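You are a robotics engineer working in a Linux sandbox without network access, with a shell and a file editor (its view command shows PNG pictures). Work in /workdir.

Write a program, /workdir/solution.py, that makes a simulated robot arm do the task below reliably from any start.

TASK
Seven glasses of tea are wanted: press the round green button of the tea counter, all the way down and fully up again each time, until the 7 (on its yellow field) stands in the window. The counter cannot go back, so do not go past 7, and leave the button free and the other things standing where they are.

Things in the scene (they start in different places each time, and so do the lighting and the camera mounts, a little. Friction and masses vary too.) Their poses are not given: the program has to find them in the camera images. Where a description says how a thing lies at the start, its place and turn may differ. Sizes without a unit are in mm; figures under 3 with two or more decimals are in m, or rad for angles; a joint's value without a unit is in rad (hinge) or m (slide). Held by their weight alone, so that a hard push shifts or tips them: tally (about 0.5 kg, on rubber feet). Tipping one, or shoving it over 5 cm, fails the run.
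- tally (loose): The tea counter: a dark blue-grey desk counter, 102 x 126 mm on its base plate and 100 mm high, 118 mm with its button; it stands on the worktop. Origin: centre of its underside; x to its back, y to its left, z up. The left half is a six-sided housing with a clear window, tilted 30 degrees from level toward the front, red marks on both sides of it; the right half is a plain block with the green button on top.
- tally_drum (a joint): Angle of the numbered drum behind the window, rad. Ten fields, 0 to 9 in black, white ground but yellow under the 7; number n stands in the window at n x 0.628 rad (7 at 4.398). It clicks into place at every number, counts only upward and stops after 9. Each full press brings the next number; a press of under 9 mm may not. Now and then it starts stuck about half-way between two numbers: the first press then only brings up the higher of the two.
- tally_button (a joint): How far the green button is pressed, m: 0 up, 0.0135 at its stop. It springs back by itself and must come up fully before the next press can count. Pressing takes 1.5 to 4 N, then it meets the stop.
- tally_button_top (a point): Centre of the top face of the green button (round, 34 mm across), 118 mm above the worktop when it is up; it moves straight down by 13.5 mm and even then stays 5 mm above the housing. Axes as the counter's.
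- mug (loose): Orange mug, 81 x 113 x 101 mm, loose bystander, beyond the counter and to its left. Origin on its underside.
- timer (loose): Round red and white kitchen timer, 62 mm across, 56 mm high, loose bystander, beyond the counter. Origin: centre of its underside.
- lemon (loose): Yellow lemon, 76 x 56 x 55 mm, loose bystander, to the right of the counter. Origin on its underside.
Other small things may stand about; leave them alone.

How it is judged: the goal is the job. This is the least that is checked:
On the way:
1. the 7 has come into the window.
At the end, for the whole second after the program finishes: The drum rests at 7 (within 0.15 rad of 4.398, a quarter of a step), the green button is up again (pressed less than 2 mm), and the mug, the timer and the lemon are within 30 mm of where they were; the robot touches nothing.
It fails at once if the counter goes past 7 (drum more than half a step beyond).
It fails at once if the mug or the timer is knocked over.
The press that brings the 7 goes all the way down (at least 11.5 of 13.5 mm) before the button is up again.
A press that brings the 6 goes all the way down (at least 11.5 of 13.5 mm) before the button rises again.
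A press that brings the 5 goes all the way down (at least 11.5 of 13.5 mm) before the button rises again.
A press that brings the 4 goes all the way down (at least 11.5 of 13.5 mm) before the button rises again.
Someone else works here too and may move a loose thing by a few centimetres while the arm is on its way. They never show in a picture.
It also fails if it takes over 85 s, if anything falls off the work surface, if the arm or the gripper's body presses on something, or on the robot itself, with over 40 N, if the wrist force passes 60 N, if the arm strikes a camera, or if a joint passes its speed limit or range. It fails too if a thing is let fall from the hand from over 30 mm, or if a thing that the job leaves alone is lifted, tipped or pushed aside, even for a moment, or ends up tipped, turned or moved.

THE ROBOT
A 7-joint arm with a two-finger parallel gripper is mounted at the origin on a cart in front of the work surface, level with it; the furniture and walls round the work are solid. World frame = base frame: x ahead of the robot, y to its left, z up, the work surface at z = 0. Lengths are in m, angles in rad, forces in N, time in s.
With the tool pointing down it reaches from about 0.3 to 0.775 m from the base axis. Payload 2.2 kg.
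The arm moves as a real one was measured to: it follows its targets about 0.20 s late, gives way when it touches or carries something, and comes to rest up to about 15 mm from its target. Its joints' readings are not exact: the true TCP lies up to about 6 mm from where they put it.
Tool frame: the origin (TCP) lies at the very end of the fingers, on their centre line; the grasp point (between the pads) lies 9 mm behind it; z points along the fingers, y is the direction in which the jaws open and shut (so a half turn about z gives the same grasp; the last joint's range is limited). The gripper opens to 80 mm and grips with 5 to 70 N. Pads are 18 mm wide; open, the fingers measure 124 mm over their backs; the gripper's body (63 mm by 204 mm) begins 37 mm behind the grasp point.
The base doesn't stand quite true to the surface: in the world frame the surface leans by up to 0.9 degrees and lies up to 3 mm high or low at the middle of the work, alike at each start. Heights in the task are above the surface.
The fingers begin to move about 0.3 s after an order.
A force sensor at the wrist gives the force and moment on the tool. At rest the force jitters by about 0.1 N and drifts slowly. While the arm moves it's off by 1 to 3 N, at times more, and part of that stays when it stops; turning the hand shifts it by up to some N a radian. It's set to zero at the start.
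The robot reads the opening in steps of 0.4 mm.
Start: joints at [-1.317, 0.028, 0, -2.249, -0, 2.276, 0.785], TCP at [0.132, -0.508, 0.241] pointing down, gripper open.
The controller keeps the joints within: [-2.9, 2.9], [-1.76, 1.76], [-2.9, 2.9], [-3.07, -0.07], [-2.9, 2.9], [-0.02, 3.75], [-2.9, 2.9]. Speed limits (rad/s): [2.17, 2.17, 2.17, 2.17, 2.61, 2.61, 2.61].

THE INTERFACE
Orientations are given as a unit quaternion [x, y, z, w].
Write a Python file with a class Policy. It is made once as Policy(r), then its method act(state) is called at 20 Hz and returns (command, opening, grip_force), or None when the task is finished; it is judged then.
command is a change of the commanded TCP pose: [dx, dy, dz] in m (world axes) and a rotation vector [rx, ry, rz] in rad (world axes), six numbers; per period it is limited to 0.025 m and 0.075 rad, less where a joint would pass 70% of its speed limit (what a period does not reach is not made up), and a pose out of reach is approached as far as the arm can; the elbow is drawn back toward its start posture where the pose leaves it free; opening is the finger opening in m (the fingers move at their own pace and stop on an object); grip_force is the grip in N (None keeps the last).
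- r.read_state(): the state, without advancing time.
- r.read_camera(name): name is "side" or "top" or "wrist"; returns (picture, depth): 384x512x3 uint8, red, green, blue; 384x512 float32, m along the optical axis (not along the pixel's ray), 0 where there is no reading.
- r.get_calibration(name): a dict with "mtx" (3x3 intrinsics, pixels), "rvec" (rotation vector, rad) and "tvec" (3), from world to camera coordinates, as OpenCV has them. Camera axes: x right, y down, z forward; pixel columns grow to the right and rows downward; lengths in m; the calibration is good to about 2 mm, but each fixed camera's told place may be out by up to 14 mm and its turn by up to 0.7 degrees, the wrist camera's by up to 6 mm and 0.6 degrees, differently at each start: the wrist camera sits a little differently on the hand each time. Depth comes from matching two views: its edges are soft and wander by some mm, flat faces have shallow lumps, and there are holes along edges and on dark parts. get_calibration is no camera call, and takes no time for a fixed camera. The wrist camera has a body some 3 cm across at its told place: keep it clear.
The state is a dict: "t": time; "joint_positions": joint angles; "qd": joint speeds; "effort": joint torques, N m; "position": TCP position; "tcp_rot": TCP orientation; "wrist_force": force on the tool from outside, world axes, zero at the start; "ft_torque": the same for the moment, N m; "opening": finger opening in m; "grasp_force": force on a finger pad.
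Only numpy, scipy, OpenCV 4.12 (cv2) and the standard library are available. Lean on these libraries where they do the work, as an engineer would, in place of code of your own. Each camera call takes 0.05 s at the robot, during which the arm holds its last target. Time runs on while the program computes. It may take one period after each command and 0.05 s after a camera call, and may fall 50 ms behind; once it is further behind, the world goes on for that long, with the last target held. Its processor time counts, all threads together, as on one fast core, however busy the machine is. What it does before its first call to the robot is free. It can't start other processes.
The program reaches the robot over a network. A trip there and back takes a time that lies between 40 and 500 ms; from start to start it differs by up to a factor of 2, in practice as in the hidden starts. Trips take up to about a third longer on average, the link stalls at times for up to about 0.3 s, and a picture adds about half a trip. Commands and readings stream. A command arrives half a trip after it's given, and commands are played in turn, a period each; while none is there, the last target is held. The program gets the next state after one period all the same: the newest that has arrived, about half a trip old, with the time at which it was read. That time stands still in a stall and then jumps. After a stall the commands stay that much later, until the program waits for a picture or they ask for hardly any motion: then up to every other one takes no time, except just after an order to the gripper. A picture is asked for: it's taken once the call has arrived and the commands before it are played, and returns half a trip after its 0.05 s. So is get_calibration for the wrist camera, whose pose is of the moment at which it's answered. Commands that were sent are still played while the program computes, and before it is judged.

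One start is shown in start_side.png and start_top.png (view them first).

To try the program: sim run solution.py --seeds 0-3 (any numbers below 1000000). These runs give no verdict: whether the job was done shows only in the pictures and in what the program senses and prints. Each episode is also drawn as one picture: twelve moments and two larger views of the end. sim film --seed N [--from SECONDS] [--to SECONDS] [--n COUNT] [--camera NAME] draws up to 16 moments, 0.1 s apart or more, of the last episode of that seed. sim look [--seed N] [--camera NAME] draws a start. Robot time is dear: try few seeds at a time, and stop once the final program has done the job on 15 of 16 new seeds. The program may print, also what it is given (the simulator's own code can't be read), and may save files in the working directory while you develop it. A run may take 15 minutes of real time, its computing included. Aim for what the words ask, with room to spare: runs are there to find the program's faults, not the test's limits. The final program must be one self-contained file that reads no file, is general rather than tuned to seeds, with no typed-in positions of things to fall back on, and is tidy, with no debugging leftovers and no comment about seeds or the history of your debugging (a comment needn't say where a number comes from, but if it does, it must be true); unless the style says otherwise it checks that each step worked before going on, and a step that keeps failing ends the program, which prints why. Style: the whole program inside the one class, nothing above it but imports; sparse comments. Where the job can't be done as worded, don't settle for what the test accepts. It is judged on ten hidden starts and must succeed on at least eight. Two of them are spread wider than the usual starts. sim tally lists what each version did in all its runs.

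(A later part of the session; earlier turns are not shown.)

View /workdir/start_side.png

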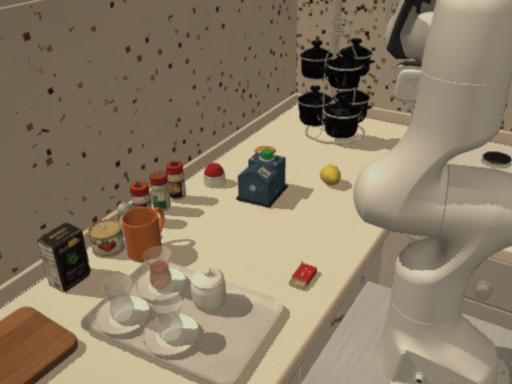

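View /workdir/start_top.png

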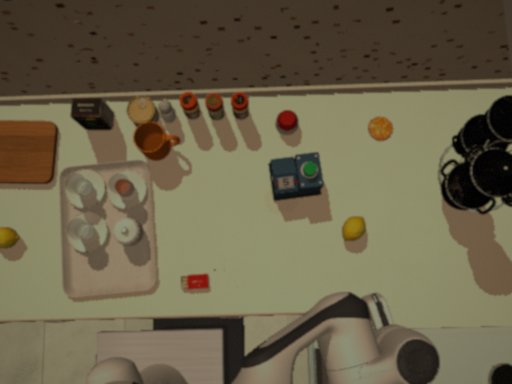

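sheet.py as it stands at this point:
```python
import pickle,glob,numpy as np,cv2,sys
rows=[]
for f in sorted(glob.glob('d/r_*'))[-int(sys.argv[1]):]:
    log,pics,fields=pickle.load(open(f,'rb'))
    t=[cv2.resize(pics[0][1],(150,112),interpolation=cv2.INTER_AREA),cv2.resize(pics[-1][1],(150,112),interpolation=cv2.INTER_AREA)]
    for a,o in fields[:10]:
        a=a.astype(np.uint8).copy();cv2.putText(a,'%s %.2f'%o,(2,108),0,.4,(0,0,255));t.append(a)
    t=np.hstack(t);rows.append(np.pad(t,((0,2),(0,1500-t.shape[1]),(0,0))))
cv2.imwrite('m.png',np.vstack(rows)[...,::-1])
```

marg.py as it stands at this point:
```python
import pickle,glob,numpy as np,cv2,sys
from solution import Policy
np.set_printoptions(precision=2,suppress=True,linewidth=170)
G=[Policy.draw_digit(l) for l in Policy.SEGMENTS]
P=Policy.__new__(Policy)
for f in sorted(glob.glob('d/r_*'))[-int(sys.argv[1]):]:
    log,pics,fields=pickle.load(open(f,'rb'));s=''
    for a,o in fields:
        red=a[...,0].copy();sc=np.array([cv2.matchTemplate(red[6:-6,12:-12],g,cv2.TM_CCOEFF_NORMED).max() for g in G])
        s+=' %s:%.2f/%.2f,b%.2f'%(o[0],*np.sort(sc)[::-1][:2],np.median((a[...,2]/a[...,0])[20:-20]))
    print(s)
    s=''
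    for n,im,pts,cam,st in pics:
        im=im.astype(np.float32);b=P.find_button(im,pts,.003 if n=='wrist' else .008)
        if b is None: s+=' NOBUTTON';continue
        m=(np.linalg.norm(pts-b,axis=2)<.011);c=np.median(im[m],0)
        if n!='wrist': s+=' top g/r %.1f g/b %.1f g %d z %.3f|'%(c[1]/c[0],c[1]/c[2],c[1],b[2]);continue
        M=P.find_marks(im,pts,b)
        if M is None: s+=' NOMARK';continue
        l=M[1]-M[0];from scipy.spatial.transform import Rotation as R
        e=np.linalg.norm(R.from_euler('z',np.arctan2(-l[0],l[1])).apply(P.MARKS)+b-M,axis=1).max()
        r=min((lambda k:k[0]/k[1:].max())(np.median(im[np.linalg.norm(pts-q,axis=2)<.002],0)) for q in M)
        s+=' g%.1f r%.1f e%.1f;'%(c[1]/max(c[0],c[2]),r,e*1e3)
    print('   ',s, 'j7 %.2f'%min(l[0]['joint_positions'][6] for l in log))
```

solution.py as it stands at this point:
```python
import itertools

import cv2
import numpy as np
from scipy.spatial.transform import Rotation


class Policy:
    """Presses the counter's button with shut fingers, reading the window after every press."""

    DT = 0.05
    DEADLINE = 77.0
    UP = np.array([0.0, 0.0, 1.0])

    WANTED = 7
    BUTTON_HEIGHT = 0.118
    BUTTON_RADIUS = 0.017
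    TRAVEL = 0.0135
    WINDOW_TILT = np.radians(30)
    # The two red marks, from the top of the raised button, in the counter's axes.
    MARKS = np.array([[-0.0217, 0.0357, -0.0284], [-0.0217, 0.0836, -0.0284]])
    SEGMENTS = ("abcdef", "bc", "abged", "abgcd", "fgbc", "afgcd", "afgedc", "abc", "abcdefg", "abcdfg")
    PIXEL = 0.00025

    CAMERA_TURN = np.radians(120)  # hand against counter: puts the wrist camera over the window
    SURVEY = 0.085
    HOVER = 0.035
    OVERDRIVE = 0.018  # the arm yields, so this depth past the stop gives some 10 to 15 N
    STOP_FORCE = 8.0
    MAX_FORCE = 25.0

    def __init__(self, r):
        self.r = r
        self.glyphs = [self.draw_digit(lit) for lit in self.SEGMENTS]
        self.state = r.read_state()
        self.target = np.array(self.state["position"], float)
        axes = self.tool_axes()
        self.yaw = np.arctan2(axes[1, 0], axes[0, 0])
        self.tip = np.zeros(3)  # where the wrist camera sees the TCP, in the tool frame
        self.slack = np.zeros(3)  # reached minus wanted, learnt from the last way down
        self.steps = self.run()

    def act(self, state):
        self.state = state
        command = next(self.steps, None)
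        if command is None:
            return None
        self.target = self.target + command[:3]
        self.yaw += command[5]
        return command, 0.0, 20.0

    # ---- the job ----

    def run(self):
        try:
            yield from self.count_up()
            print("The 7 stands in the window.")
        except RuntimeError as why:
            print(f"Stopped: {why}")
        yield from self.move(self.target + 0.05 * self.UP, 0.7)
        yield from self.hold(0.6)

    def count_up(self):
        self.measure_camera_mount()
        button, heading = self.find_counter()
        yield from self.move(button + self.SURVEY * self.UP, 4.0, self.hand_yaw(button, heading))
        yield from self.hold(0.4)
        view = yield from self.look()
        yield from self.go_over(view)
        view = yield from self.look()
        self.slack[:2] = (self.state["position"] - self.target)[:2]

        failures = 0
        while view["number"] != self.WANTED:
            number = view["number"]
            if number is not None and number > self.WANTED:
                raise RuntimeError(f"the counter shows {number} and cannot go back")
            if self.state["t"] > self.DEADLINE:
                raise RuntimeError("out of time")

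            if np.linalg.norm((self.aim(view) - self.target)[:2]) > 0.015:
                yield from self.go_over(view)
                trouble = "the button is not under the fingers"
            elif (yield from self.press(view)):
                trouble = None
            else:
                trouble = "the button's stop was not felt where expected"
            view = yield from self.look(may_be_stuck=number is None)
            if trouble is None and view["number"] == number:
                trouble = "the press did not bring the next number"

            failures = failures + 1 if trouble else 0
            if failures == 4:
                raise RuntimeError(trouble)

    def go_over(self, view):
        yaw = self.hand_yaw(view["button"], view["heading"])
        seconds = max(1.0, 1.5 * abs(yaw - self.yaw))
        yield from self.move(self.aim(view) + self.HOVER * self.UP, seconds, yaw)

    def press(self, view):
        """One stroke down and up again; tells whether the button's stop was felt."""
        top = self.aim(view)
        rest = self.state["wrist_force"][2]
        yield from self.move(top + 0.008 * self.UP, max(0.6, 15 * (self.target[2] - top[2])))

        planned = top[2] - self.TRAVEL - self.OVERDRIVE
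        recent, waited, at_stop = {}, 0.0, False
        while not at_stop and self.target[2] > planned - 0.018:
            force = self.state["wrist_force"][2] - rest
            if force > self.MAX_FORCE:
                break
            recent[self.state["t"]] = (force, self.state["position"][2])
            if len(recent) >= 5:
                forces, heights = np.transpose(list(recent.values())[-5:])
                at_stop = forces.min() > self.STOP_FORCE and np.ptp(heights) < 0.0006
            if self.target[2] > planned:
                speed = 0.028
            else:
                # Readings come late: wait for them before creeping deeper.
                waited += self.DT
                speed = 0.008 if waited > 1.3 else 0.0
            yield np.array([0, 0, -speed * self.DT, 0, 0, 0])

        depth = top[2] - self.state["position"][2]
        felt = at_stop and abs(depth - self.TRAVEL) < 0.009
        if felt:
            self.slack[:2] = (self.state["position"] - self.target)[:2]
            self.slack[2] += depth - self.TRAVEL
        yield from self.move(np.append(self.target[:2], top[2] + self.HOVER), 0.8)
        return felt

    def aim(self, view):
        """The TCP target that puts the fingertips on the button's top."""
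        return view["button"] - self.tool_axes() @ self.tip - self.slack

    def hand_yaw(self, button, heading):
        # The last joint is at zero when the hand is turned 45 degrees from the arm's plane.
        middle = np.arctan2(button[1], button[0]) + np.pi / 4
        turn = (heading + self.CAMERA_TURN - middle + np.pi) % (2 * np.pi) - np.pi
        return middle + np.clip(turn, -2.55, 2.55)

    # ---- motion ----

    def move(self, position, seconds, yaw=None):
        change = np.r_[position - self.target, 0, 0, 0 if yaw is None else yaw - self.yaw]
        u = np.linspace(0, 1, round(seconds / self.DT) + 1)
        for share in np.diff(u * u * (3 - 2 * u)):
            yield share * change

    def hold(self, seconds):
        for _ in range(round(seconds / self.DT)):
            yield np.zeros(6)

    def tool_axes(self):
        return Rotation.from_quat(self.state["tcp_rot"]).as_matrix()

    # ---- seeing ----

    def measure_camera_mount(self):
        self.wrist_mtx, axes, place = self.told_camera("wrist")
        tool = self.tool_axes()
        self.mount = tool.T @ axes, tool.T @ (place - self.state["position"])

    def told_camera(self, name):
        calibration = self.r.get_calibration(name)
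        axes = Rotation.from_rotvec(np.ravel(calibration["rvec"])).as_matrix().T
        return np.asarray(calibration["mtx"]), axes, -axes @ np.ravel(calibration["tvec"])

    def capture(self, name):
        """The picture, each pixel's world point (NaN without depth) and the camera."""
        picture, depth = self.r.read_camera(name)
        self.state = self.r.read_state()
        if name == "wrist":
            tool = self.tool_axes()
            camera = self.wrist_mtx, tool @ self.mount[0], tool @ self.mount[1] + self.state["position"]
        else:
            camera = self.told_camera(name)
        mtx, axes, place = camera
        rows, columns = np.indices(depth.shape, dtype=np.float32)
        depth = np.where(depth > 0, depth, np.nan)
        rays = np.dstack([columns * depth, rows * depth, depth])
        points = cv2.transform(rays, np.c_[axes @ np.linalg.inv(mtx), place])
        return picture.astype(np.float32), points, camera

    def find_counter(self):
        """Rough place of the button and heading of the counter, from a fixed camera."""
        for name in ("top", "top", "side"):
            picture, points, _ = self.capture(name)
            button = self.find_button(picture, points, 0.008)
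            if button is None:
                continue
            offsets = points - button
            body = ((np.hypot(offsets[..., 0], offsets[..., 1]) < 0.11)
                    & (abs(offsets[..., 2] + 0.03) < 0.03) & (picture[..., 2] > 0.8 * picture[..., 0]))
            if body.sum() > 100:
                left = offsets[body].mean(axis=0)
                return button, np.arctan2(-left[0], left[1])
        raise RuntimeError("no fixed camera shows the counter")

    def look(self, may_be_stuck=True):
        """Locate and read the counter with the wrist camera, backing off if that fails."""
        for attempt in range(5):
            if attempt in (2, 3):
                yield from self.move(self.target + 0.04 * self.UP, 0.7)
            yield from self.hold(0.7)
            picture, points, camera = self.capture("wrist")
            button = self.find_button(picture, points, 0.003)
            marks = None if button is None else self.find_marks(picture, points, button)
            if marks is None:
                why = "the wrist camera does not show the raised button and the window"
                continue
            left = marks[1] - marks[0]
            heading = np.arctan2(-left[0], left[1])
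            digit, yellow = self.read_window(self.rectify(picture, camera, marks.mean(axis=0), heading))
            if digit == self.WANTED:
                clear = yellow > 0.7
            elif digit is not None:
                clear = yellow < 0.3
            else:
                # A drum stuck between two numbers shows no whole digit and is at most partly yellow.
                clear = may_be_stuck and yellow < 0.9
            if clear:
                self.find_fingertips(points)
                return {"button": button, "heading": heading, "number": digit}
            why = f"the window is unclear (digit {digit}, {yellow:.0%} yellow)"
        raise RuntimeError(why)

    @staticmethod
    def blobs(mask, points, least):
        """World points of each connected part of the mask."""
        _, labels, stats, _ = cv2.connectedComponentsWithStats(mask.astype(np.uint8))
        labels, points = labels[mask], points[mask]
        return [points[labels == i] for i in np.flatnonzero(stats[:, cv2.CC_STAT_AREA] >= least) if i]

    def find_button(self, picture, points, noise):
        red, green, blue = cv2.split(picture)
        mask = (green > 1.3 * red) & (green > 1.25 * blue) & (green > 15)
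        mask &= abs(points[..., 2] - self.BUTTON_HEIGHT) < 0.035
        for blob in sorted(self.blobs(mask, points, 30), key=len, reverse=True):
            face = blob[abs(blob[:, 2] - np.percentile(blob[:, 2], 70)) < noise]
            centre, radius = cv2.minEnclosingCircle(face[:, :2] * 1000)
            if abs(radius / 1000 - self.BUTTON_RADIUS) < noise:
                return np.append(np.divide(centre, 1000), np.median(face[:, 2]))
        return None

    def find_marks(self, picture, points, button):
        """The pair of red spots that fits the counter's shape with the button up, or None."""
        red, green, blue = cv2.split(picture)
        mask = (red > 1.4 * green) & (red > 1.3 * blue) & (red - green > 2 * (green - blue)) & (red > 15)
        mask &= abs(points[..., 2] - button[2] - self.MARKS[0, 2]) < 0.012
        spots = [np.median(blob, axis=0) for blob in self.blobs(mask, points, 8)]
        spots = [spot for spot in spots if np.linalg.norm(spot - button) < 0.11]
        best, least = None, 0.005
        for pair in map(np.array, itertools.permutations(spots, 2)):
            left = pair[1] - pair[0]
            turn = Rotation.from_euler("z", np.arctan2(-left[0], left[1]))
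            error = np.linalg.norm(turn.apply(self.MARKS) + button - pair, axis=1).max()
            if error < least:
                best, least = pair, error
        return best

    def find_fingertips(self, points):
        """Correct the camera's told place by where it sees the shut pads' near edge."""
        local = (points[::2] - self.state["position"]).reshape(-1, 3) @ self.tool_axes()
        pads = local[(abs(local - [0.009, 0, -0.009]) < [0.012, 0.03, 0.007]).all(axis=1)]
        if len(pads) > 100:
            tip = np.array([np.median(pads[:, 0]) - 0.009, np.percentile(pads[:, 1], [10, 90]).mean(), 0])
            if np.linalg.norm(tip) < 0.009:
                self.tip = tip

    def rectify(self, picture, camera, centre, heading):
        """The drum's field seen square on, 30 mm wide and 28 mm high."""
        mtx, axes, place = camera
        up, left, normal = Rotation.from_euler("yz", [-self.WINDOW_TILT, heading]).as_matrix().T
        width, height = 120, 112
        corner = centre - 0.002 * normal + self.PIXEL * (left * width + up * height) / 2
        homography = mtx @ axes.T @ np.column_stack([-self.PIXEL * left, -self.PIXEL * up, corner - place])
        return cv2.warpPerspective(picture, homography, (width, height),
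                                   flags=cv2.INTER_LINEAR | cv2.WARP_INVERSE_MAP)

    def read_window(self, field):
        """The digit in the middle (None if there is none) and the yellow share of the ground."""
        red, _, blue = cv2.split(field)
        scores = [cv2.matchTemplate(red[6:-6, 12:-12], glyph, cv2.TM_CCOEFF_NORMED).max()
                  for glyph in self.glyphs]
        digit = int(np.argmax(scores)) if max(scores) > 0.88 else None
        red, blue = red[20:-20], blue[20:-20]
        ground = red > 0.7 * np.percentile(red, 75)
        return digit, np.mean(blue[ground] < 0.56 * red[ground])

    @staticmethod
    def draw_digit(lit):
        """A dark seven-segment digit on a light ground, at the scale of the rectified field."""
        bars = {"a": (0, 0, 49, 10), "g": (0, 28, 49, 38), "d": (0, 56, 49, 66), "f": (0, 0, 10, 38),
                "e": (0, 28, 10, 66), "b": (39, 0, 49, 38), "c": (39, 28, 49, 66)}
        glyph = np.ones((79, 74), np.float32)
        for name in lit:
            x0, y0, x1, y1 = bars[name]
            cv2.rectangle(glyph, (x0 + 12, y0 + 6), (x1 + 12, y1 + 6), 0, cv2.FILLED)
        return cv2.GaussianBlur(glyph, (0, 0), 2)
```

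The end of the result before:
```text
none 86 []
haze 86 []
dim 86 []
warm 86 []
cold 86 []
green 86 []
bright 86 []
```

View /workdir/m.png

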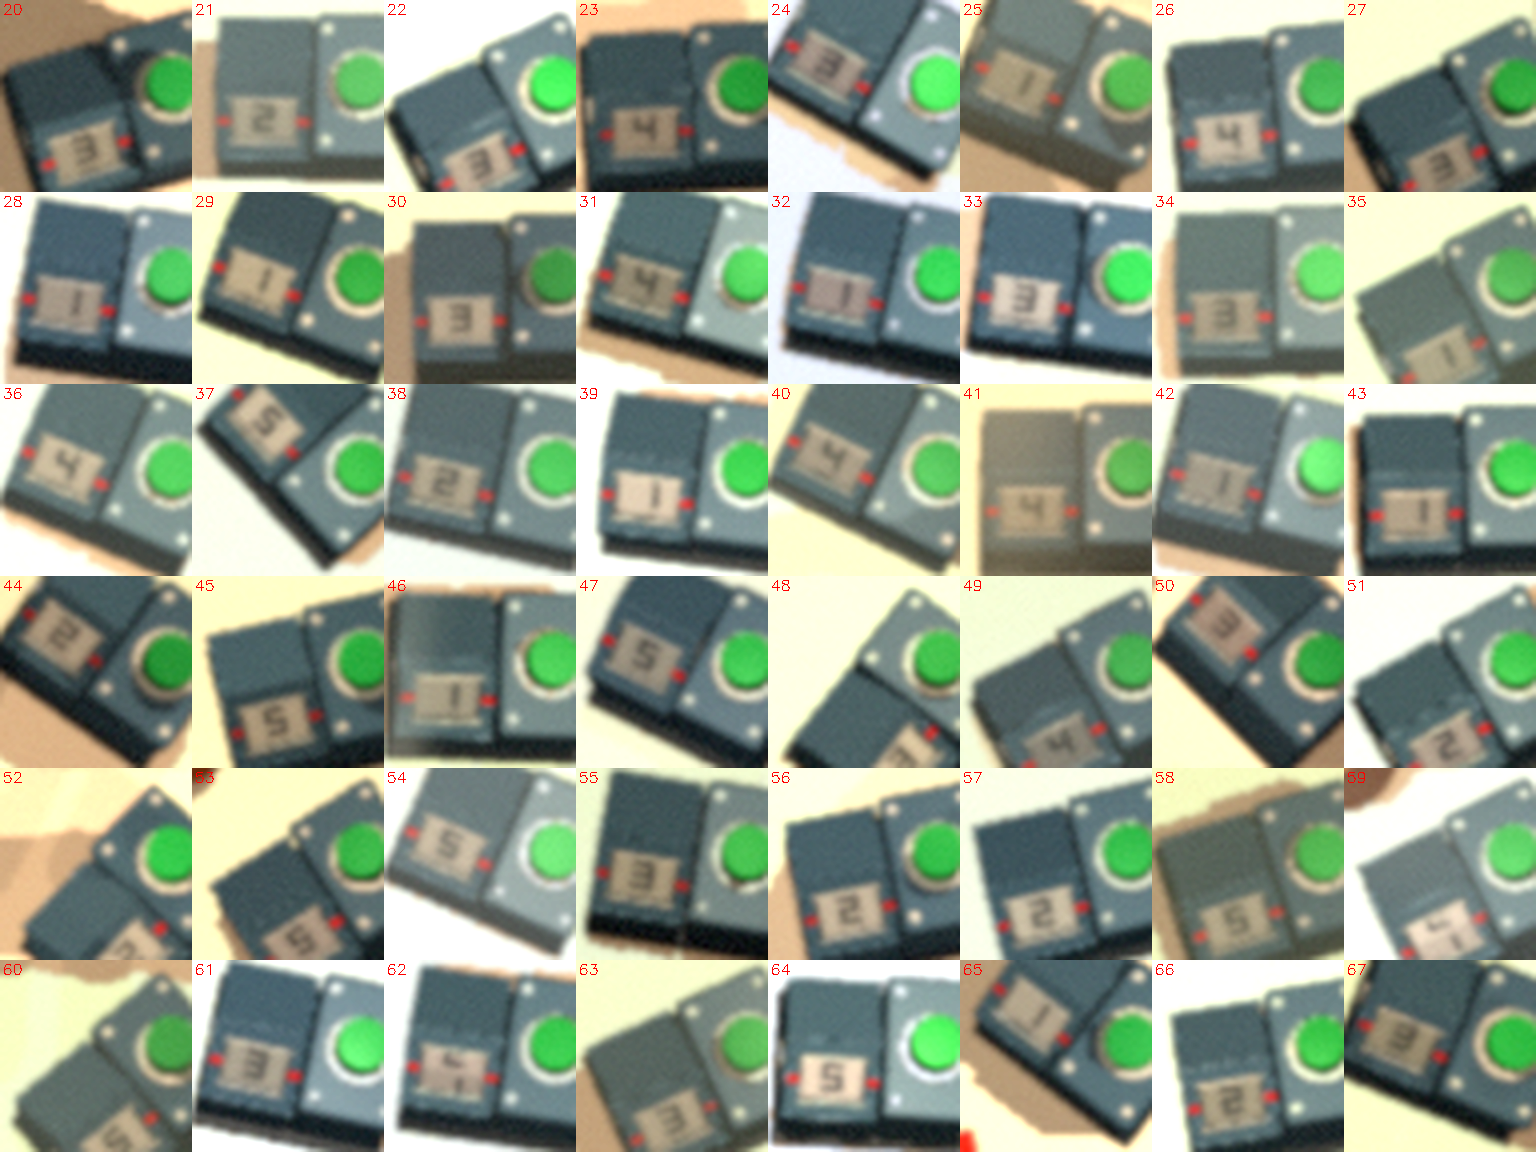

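```bash
cd /workdir; sed -i 's/picture\[..., 2\] > 0.8 \* picture/picture[..., 2] > 0.6 * picture/' solution.py; cat solution.py dbg_tail.py > dbg.py; for s in 59 62 41 58 48 37; do sim run dbg.py --seeds $s-$s | grep -v drawn; done; python3 sheet.py 6; python3 marg.py 6
```

View /workdir/m.png

```text
seed 59: ran (38.36 s)
  peaks (forces smoothed over 0.04 s; joint_speed as a share of its limit): {'wrist_N': 15.03, 'joint_speed': 0.41}
  printed:
    top [ 543. -146.  117.] h 36
    t 6.3 None 0.00 | t 8.6 None 0.00 | err [ -1.6   1.  -14. ] F 13.0 tip [ 2.9 -1.2] b [ 544. -138.  119.] h 25 True
    t 13.2 2 0.00 | err [  3.8  -0.9 -14. ] F 12.3 tip [ 2.9 -1.1] b [ 544. -138.  119.] h 25 True
    t 17.7 3 0.00 | err [  3.   -0.5 -14.1] F 13.5 tip [ 2.9 -1.2] b [ 544. -138.  119.] h 25 True
    t 22.2 4 0.00 | err [ -0.    0.1 -14.2] F 13.4 tip [ 2.9 -1. ] b [ 544. -138.  119.] h 25 True
    t 26.5 5 0.00 | err [ -0.6   0.4 -14.2] F 14.1 tip [ 2.9 -1.2] b [ 544. -138.  119.] h 25 True
    t 31.1 6 0.00 | err [ -0.1   0.3 -14.2] F 14.2 tip [ 2.9 -1.1] b [ 544. -139.  119.] h 25 True
    t 35.4 7 1.00 | The 7 stands in the window.
1 run
seed 62: ran (38.92 s)
  peaks (forces smoothed over 0.04 s; joint_speed as a share of its limit): {'wrist_N': 13.23, 'joint_speed': 0.37}
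  printed:
    top [ 490. -303.   97.] h 2
    t 6.5 None 0.00 | t 8.7 None 0.00 | err [  0.1   0.9 -16.1] F 10.4 tip [-2.9 -1.3] b [ 504. -306.  119.] h -10 True
    t 13.3 2 0.00 | err [  5.4  -2.6 -16.3] F 11.6 tip [-3.  -1.1] b [ 504. -307.  119.] h -10 True
    t 17.8 3 0.00 | err [  0.6  -0.2 -16.3] F 12.9 tip [-2.9 -1.5] b [ 504. -307.  119.] h -9 True
    t 22.3 4 0.00 | err [ -0.1   0.4 -16.3] F 12.4 tip [-2.9 -1.4] b [ 503. -307.  119.] h -9 True
    t 26.9 5 0.00 | err [ -0.5   0.4 -16.3] F 12.3 tip [-2.9 -1.4] b [ 503. -307.  119.] h -9 True
    t 31.4 6 0.00 | err [ -0.7   0.  -16.2] F 11.8 tip [-2.9 -1.3] b [ 503. -307.  119.] h -9 True
    t 36.0 7 1.00 | The 7 stands in the window.
1 run
seed 41: ran (25.86 s)
  peaks (forces smoothed over 0.04 s; joint_speed as a share of its limit): {'wrist_N': 12.86, 'joint_speed': 0.39}
  printed:
    top [ 500. -302.  115.] h 10
    t 6.5 4 0.00 | t 8.8 4 0.00 | err [  0.2   1.1 -19.6] F 9.4 tip [ 4.4 -0.2] b [ 509. -307.  123.] h -0 True
    t 13.8 5 0.00 | err [  5.4  -2.5 -19.7] F 12.8 tip [4.4 0.1] b [ 508. -308.  123.] h -0 True
    t 18.3 6 0.00 | err [  0.8  -0.2 -19.7] F 12.6 tip [4.4 0. ] b [ 508. -308.  123.] h -0 True
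    t 22.9 7 1.00 | The 7 stands in the window.
1 run
seed 58: ran (20.66 s)
  peaks (forces smoothed over 0.04 s; joint_speed as a share of its limit): {'wrist_N': 15.07, 'joint_speed': 0.43}
  printed:
    top [ 484. -322.  101.] h 22
    t 6.4 5 0.00 | t 8.7 5 0.00 | err [ -0.3   1.2 -14.9] F 14.1 tip [ 3.6 -2.4] b [ 472. -317.  117.] h 18 True
    t 13.3 6 0.00 | err [ -0.3   1.  -14.9] F 13.2 tip [ 3.7 -2.2] b [ 471. -318.  117.] h 18 True
    t 17.7 7 1.00 | The 7 stands in the window.
1 run
seed 48: ran (29.07 s)
  peaks (forces smoothed over 0.04 s; joint_speed as a share of its limit): {'wrist_N': 15.09, 'joint_speed': 0.46}
  printed:
    top [ 523. -332.  108.] h 48
    t 6.4 3 0.00 | t 8.6 3 0.00 | err [ -0.7   1.  -13.3] F 14.0 tip [ 5.5 -3.9] b [ 506. -325.  116.] h 50 True
    t 13.0 4 0.00 | err [ -1.2   0.8 -13.4] F 12.9 tip [ 5.5 -3.6] b [ 507. -325.  116.] h 50 True
    t 17.2 5 0.00 | err [ -0.3   0.2 -13.4] F 11.5 tip [ 5.5 -3.7] b [ 506. -325.  116.] h 50 True
    t 21.8 6 0.00 | err [  0.7  -0.5 -13.4] F 14.5 tip [ 5.5 -3.7] b [ 506. -325.  116.] h 50 True
    t 26.2 7 1.00 | The 7 stands in the window.
1 run
seed 37: ran (20.61 s)
  peaks (forces smoothed over 0.04 s; joint_speed as a share of its limit): {'wrist_N': 15.73, 'joint_speed': 0.29}
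  printed:
    top [ 417. -328.  115.] h -39
    t 6.3 5 0.00 | t 8.4 5 0.00 | err [  1.3   0.4 -11.4] F 15.1 tip [-1.8 -1.6] b [ 404. -334.  113.] h -47 True
    t 13.0 6 0.00 | err [ -1.1  -0.3 -11.4] F 12.7 tip [-1.8 -1.4] b [ 404. -334.  113.] h -47 True
    t 17.7 7 1.00 | The 7 stands in the window.
1 run
 None:0.73/0.52,b0.84 None:0.74/0.53,b0.84 2:0.99/0.87,b0.83 3:1.00/0.93,b0.83 4:0.99/0.74,b0.83 5:0.99/0.93,b0.83 6:0.99/0.93,b0.83 7:1.00/0.75,b0.30
     top g/r 2.2 g/b 2.0 g 109 z 0.117| g2.5 r6.0 e0.6; g2.4 r6.8 e0.8; g2.4 r7.3 e0.7; g2.4 r7.0 e0.4; g2.4 r6.8 e0.5; g2.4 r6.6 e0.4; g2.4 r7.0 e0.6; g2.4 r7.3 e0.5; j7 -2.15
 None:0.71/0.53,b0.86 None:0.72/0.54,b0.86 2:0.99/0.86,b0.85 3:0.99/0.92,b0.85 4:1.00/0.74,b0.85 5:0.99/0.92,b0.85 6:0.99/0.92,b0.85 7:0.99/0.76,b0.36
     top g/r 3.6 g/b 2.6 g 103 z 0.097| g2.2 r5.6 e1.3; g2.3 r6.5 e1.2; g2.2 r7.2 e1.4; g2.2 r7.2 e1.4; g2.2 r7.2 e1.5; g2.2 r6.6 e1.5; g2.3 r6.8 e1.3; g2.3 r7.1 e1.2; j7 -1.83
 4:0.99/0.73,b0.78 4:1.00/0.74,b0.77 5:0.99/0.93,b0.77 6:1.00/0.93,b0.77 7:1.00/0.76,b0.34
     top g/r 1.9 g/b 2.1 g 92 z 0.115| g2.2 r4.8 e0.7; g2.2 r6.2 e0.7; g2.2 r5.6 e0.7; g2.2 r5.2 e0.9; g2.2 r5.7 e0.4; j7 -1.97
 5:0.99/0.92,b0.81 5:0.99/0.92,b0.81 6:0.99/0.93,b0.81 7:0.99/0.75,b0.34
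     top g/r 2.2 g/b 2.2 g 93 z 0.101| g2.0 r3.5 e0.6; g2.1 r3.7 e0.8; g2.1 r3.9 e0.7; g2.2 r3.9 e1.0; j7 -2.22
 3:0.98/0.91,b0.77 3:0.99/0.92,b0.77 4:0.99/0.74,b0.77 5:0.99/0.92,b0.77 6:0.99/0.93,b0.77 7:0.99/0.75,b0.25
     top g/r 2.9 g/b 2.5 g 98 z 0.108| g2.4 r5.9 e1.1; g2.4 r6.2 e1.2; g2.4 r6.7 e1.4; g2.1 r5.9 e1.2; g2.2 r6.2 e1.2; g2.2 r6.7 e1.2; j7 -2.50
 5:0.98/0.91,b0.82 5:0.99/0.92,b0.81 6:0.99/0.92,b0.81 7:1.00/0.76,b0.29
     top g/r 3.1 g/b 2.6 g 99 z 0.115| g2.5 r6.5 e2.2; g2.5 r6.7 e2.6; g2.4 r7.2 e2.6; g2.4 r7.3 e2.6; j7 -1.27
```

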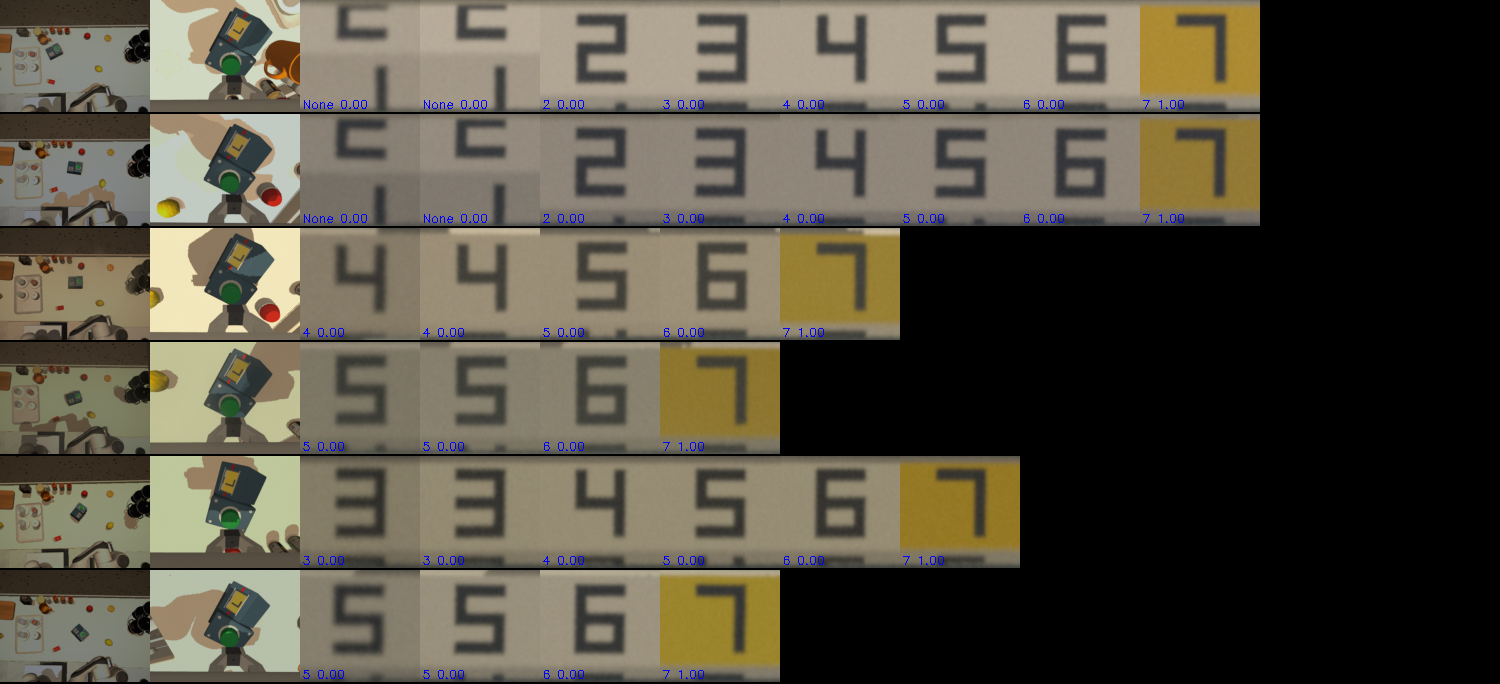

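```bash
cd /workdir; sed -i 's/abs(depth - self.TRAVEL) < 0.009/abs(depth - self.TRAVEL) < 0.012/; s/best, least = None, 0.005/best, least = None, 0.007/' solution.py
cat solution.py dbg_tail.py > fault.py; cat >> fault.py <<'E'

_D=Policy
class Policy(_D):
    n=0; k=0
    def find_counter(s):
        b,h=super().find_counter(); return b+[.04,.035,0],h+.3
    def go_over(s,v):
        s.k+=1; print('go_over')
        if s.k==1: v=dict(v,button=v['button']+[.035,-.01,0])
        yield from super().go_over(v)
    def press(s,v):
        s.n+=1
        if s.n==2: v=dict(v,button=v['button']+[-.02,.035,0])
        return (yield from super().press(v))
E
sim run fault.py --seeds 26-26; python3 - <<'E'
import numpy as np,cv2
from solution import Policy
P=Policy.__new__(Policy);P.glyphs=G=[Policy.draw_digit(l) for l in Policy.SEGMENTS]
S=np.vstack([np.pad(g,((7,7),(23,23)),constant_values=1) for g in G[::-1]])
for n in range(7):
    o=[]
    for f in (.3,.4,.5,.6,.7):
        c=int((9.5-n-f)*93);a=S[c-56:c+56]
        o.append(max((round(float(cv2.matchTemplate(a[6:-6,12:-12].copy(),g,cv2.TM_CCOEFF_NORMED).max()),2),i) for i,g in enumerate(G)))
    print(n,o)
E
```

```text
seed 26: ran (39.95 s)
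  peaks (forces smoothed over 0.04 s; joint_speed as a share of its limit): {'wrist_N': 15.33, 'joint_speed': 0.43}
  printed:
    top [ 528. -344.  105.] h 13
    t 6.6 4 0.00 | go_over
    t 9.0 4 0.00 | go_over
    t 11.5 4 0.00 | err [  4.4  -0.8 -16.5] F 9.3 tip [-3.9 -0.7] b [ 542. -359.  120.] h 5 True
    t 16.5 5 0.00 | err [  0.2  -0.6 -21.9] F 8.9 tip [-3.9 -0.8] b [ 522. -323.  120.] h 5 True
    t 25.0 5 0.00 | go_over
    t 27.4 5 0.00 | err [ -4.9   4.7 -16.6] F 14.3 tip [-3.9 -0.7] b [ 542. -358.  120.] h 5 True
    t 32.1 6 0.00 | err [ -0.2   1.3 -16.4] F 11.6 tip [-3.9 -0.7] b [ 542. -357.  120.] h 5 True
    t 37.0 7 1.00 | The 7 stands in the window.
seed 26 drawn, picture: /workdir/pics/film_21_26.png
1 run
0 [(0.55, 6), (0.55, 6), (0.47, 3), (0.54, 1), (0.81, 1)]
1 [(0.8, 1), (0.78, 7), (0.78, 7), (0.66, 5), (0.66, 5)]
2 [(0.61, 5), (0.61, 5), (0.49, 7), (0.61, 3), (0.61, 3)]
3 [(0.66, 5), (0.66, 5), (0.45, 1), (0.63, 7), (0.63, 7)]
4 [(0.56, 0), (0.56, 0), (0.55, 0), (0.65, 3), (0.65, 3)]
5 [(0.61, 2), (0.61, 2), (0.48, 9), (0.63, 9), (0.63, 9)]
6 [(0.64, 2), (0.64, 2), (0.5, 3), (0.54, 1), (0.8, 1)]
```

```bash
cd /workdir; sed -i 's/max(scores) > 0.88/max(scores) > 0.9/' solution.py; sim run solution.py --seeds 1000-1007 > f1.txt; cat f1.txt | grep -v -e drawn -e printed:; sed -n 1,150p solution.py
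```

```text
seed 1000: ran (41.65 s)
  peaks (forces smoothed over 0.04 s; joint_speed as a share of its limit): {'wrist_N': 14.03, 'joint_speed': 0.41}
    The 7 stands in the window.
seed 1001: ran (33.86 s)
  peaks (forces smoothed over 0.04 s; joint_speed as a share of its limit): {'wrist_N': 12.72, 'joint_speed': 0.4}
    The 7 stands in the window.
seed 1002: ran (40.02 s)
  peaks (forces smoothed over 0.04 s; joint_speed as a share of its limit): {'wrist_N': 13.39, 'joint_speed': 0.35}
    The 7 stands in the window.
seed 1003: ran (41.45 s)
  peaks (forces smoothed over 0.04 s; joint_speed as a share of its limit): {'wrist_N': 18.87, 'joint_speed': 0.38}
    The 7 stands in the window.
seed 1004: ran (26.13 s)
  peaks (forces smoothed over 0.04 s; joint_speed as a share of its limit): {'wrist_N': 12.45, 'joint_speed': 0.35}
    The 7 stands in the window.
seed 1005: ran (38.66 s)
  peaks (forces smoothed over 0.04 s; joint_speed as a share of its limit): {'wrist_N': 13.22, 'joint_speed': 0.42}
    The 7 stands in the window.
seed 1006: ran (39.53 s)
  peaks (forces smoothed over 0.04 s; joint_speed as a share of its limit): {'wrist_N': 14.14, 'joint_speed': 0.36}
    The 7 stands in the window.
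seed 1007: ran (24.62 s)
  peaks (forces smoothed over 0.04 s; joint_speed as a share of its limit): {'wrist_N': 13.27, 'joint_speed': 0.4}
    The 7 stands in the window.
8 run
import itertools

import cv2
import numpy as np
from scipy.spatial.transform import Rotation


class Policy:
    """Presses the counter's button with shut fingers, reading the window after every press."""

    DT = 0.05
    DEADLINE = 77.0
    UP = np.array([0.0, 0.0, 1.0])

    WANTED = 7
    BUTTON_HEIGHT = 0.118
    BUTTON_RADIUS = 0.017
    TRAVEL = 0.0135
    WINDOW_TILT = np.radians(30)
    # The two red marks, from the top of the raised button, in the counter's axes.
    MARKS = np.array([[-0.0217, 0.0357, -0.0284], [-0.0217, 0.0836, -0.0284]])
    SEGMENTS = ("abcdef", "bc", "abged", "abgcd", "fgbc", "afgcd", "afgedc", "abc", "abcdefg", "abcdfg")
    PIXEL = 0.00025

    CAMERA_TURN = np.radians(120)  # hand against counter: puts the wrist camera over the window
    SURVEY = 0.085
    HOVER = 0.035
    OVERDRIVE = 0.018  # the arm yields, so this depth past the stop gives some 10 to 15 N
    STOP_FORCE = 8.0
    MAX_FORCE = 25.0

    def __init__(self, r):
        self.r = r
        self.glyphs = [self.draw_digit(lit) for lit in self.SEGMENTS]
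        self.state = r.read_state()
        self.target = np.array(self.state["position"], float)
        axes = self.tool_axes()
        self.yaw = np.arctan2(axes[1, 0], axes[0, 0])
        self.tip = np.zeros(3)  # where the wrist camera sees the TCP, in the tool frame
        self.slack = np.zeros(3)  # reached minus wanted, learnt from the last way down
        self.steps = self.run()

    def act(self, state):
        self.state = state
        command = next(self.steps, None)
        if command is None:
            return None
        self.target = self.target + command[:3]
        self.yaw += command[5]
        return command, 0.0, 20.0

    # ---- the job ----

    def run(self):
        try:
            yield from self.count_up()
            print("The 7 stands in the window.")
        except RuntimeError as why:
            print(f"Stopped: {why}")
        yield from self.move(self.target + 0.05 * self.UP, 0.7)
        yield from self.hold(0.6)

    def count_up(self):
        self.measure_camera_mount()
        button, heading = self.find_counter()
        yield from self.move(button + self.SURVEY * self.UP, 4.0, self.hand_yaw(button, heading))
        yield from self.hold(0.4)
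        view = yield from self.look()
        yield from self.go_over(view)
        view = yield from self.look()
        self.slack[:2] = (self.state["position"] - self.target)[:2]

        failures = 0
        while view["number"] != self.WANTED:
            number = view["number"]
            if number is not None and number > self.WANTED:
                raise RuntimeError(f"the counter shows {number} and cannot go back")
            if self.state["t"] > self.DEADLINE:
                raise RuntimeError("out of time")

            if np.linalg.norm((self.aim(view) - self.target)[:2]) > 0.015:
                yield from self.go_over(view)
                trouble = "the button is not under the fingers"
            elif (yield from self.press(view)):
                trouble = None
            else:
                trouble = "the button's stop was not felt where expected"
            view = yield from self.look(may_be_stuck=number is None)
            if trouble is None and view["number"] == number:
                trouble = "the press did not bring the next number"

            failures = failures + 1 if trouble else 0
            if failures == 4:
                raise RuntimeError(trouble)

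    def go_over(self, view):
        yaw = self.hand_yaw(view["button"], view["heading"])
        seconds = max(1.0, 1.5 * abs(yaw - self.yaw))
        yield from self.move(self.aim(view) + self.HOVER * self.UP, seconds, yaw)

    def press(self, view):
        """One stroke down and up again; tells whether the button's stop was felt."""
        top = self.aim(view)
        rest = self.state["wrist_force"][2]
        yield from self.move(top + 0.008 * self.UP, max(0.6, 15 * (self.target[2] - top[2])))

        planned = top[2] - self.TRAVEL - self.OVERDRIVE
        recent, waited, at_stop = {}, 0.0, False
        while not at_stop and self.target[2] > planned - 0.018:
            force = self.state["wrist_force"][2] - rest
            if force > self.MAX_FORCE:
                break
            recent[self.state["t"]] = (force, self.state["position"][2])
            if len(recent) >= 5:
                forces, heights = np.transpose(list(recent.values())[-5:])
                at_stop = forces.min() > self.STOP_FORCE and np.ptp(heights) < 0.0006
            if self.target[2] > planned:
                speed = 0.028
            else:
                # Readings come late: wait for them before creeping deeper.
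                waited += self.DT
                speed = 0.008 if waited > 1.3 else 0.0
            yield np.array([0, 0, -speed * self.DT, 0, 0, 0])

        depth = top[2] - self.state["position"][2]
        felt = at_stop and abs(depth - self.TRAVEL) < 0.012
        if felt:
            self.slack[:2] = (self.state["position"] - self.target)[:2]
            self.slack[2] += depth - self.TRAVEL
        yield from self.move(np.append(self.target[:2], top[2] + self.HOVER), 0.8)
        return felt

    def aim(self, view):
        """The TCP target that puts the fingertips on the button's top."""
        return view["button"] - self.tool_axes() @ self.tip - self.slack

    def hand_yaw(self, button, heading):
        # The last joint is at zero when the hand is turned 45 degrees from the arm's plane.
        middle = np.arctan2(button[1], button[0]) + np.pi / 4
        turn = (heading + self.CAMERA_TURN - middle + np.pi) % (2 * np.pi) - np.pi
        return middle + np.clip(turn, -2.55, 2.55)

    # ---- motion ----

    def move(self, position, seconds, yaw=None):
        change = np.r_[position - self.target, 0, 0, 0 if yaw is None else yaw - self.yaw]
        u = np.linspace(0, 1, round(seconds / self.DT) + 1)
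        for share in np.diff(u * u * (3 - 2 * u)):
            yield share * change
```

```bash
cd /workdir; sed -i 's/# reached minus wanted, learnt from the last way down/# aiming correction, learnt from the last way down/' solution.py; sim run solution.py --seeds 1008-1015 > f2.txt; grep -v -e drawn -e printed: f2.txt; python3 - <<'E'
import cv2,numpy as np,re
F=re.findall(r'seed (\d+) drawn, picture: (\S+)',open('f1.txt').read()+open('f2.txt').read());T=[]
for s,f in F:
    t=cv2.resize(cv2.imread(f)[675:],(600,225),interpolation=cv2.INTER_AREA);cv2.putText(t,s,(4,40),0,.7,(0,0,255),2);T.append(t)
T+=[T[0]*0]*(18-len(T))
cv2.imwrite('m.png',np.vstack([np.hstack(T[i:i+3]) for i in range(0,18,3)]))
E
sim tally
```

View /workdir/m.png

```text
seed 1008: ran (42.92 s)
  peaks (forces smoothed over 0.04 s; joint_speed as a share of its limit): {'wrist_N': 12.15, 'joint_speed': 0.29}
    The 7 stands in the window.
seed 1009: ran (21.27 s)
  peaks (forces smoothed over 0.04 s; joint_speed as a share of its limit): {'wrist_N': 17.22, 'joint_speed': 0.37}
    The 7 stands in the window.
seed 1010: ran (21.17 s)
  peaks (forces smoothed over 0.04 s; joint_speed as a share of its limit): {'wrist_N': 16.16, 'joint_speed': 0.4}
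    The 7 stands in the window.
seed 1011: ran (34.97 s)
  peaks (forces smoothed over 0.04 s; joint_speed as a share of its limit): {'wrist_N': 12.96, 'joint_speed': 0.33}
    The 7 stands in the window.
seed 1012: ran (37.96 s)
  peaks (forces smoothed over 0.04 s; joint_speed as a share of its limit): {'wrist_N': 15.49, 'joint_speed': 0.42}
    The 7 stands in the window.
seed 1013: ran (26.6 s)
  peaks (forces smoothed over 0.04 s; joint_speed as a share of its limit): {'wrist_N': 15.11, 'joint_speed': 0.3}
    The 7 stands in the window.
seed 1014: ran (27.17 s)
  peaks (forces smoothed over 0.04 s; joint_speed as a share of its limit): {'wrist_N': 11.13, 'joint_speed': 0.34}
    The 7 stands in the window.
seed 1015: ran (41.02 s)
  peaks (forces smoothed over 0.04 s; joint_speed as a share of its limit): {'wrist_N': 12.93, 'joint_speed': 0.37}
    The 7 stands in the window.
8 run
version 1, probe0.py: 1 runs, on seeds 2; peak wrist force 0 N, highest fall 0 mm, largest shift of a thing to be left alone 0 mm
version 2, probe1.py: 1 runs, on seeds 2; peak wrist force 21 N, highest fall 0 mm, largest shift of a thing to be left alone 0 mm
version 3, dbg.py: 4 runs, on seeds 0-3; peak wrist force 17 N, highest fall 0 mm, largest shift of a thing to be left alone 0 mm
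version 4, dbg.py: 8 runs, on seeds 10-17; peak wrist force 19 N, highest fall 0 mm, largest shift of a thing to be left alone 0 mm
version 5, dbg.py: 6 runs, on seeds 37,41,48,58-59,62; peak wrist force 16 N, highest fall 0 mm, largest shift of a thing to be left alone 0 mm
version 6, fault.py: 1 runs, on seeds 26; peak wrist force 15 N, highest fall 0 mm, largest shift of a thing to be left alone 0 mm
version 7, solution.py: 8 runs, on seeds 1000-1007; peak wrist force 19 N, highest fall 0 mm, largest shift of a thing to be left alone 0 mm
version 8, solution.py as it stands: 8 runs, on seeds 1008-1015; peak wrist force 17 N, highest fall 0 mm, largest shift of a thing to be left alone 0 mm
```

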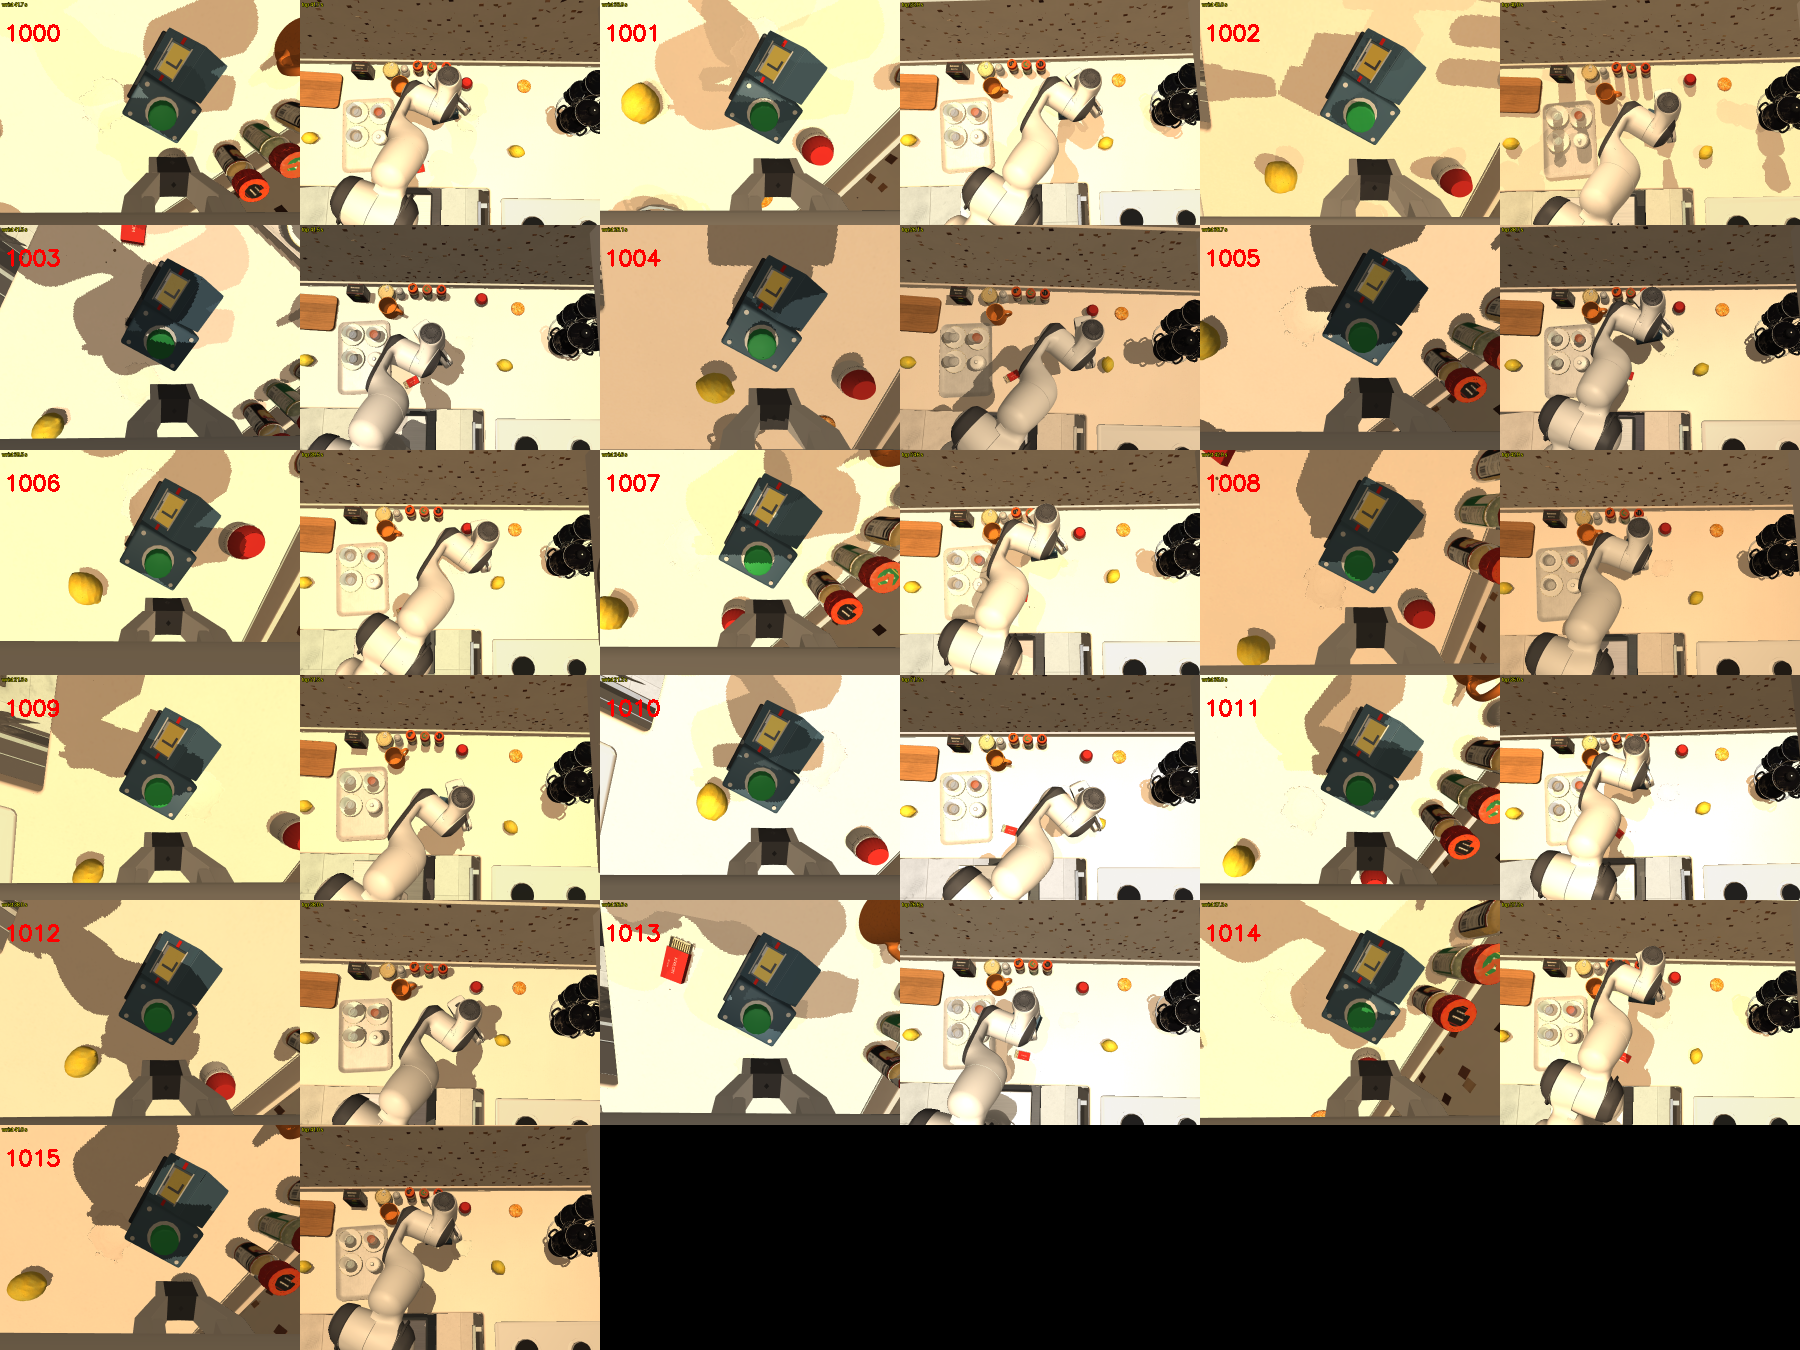

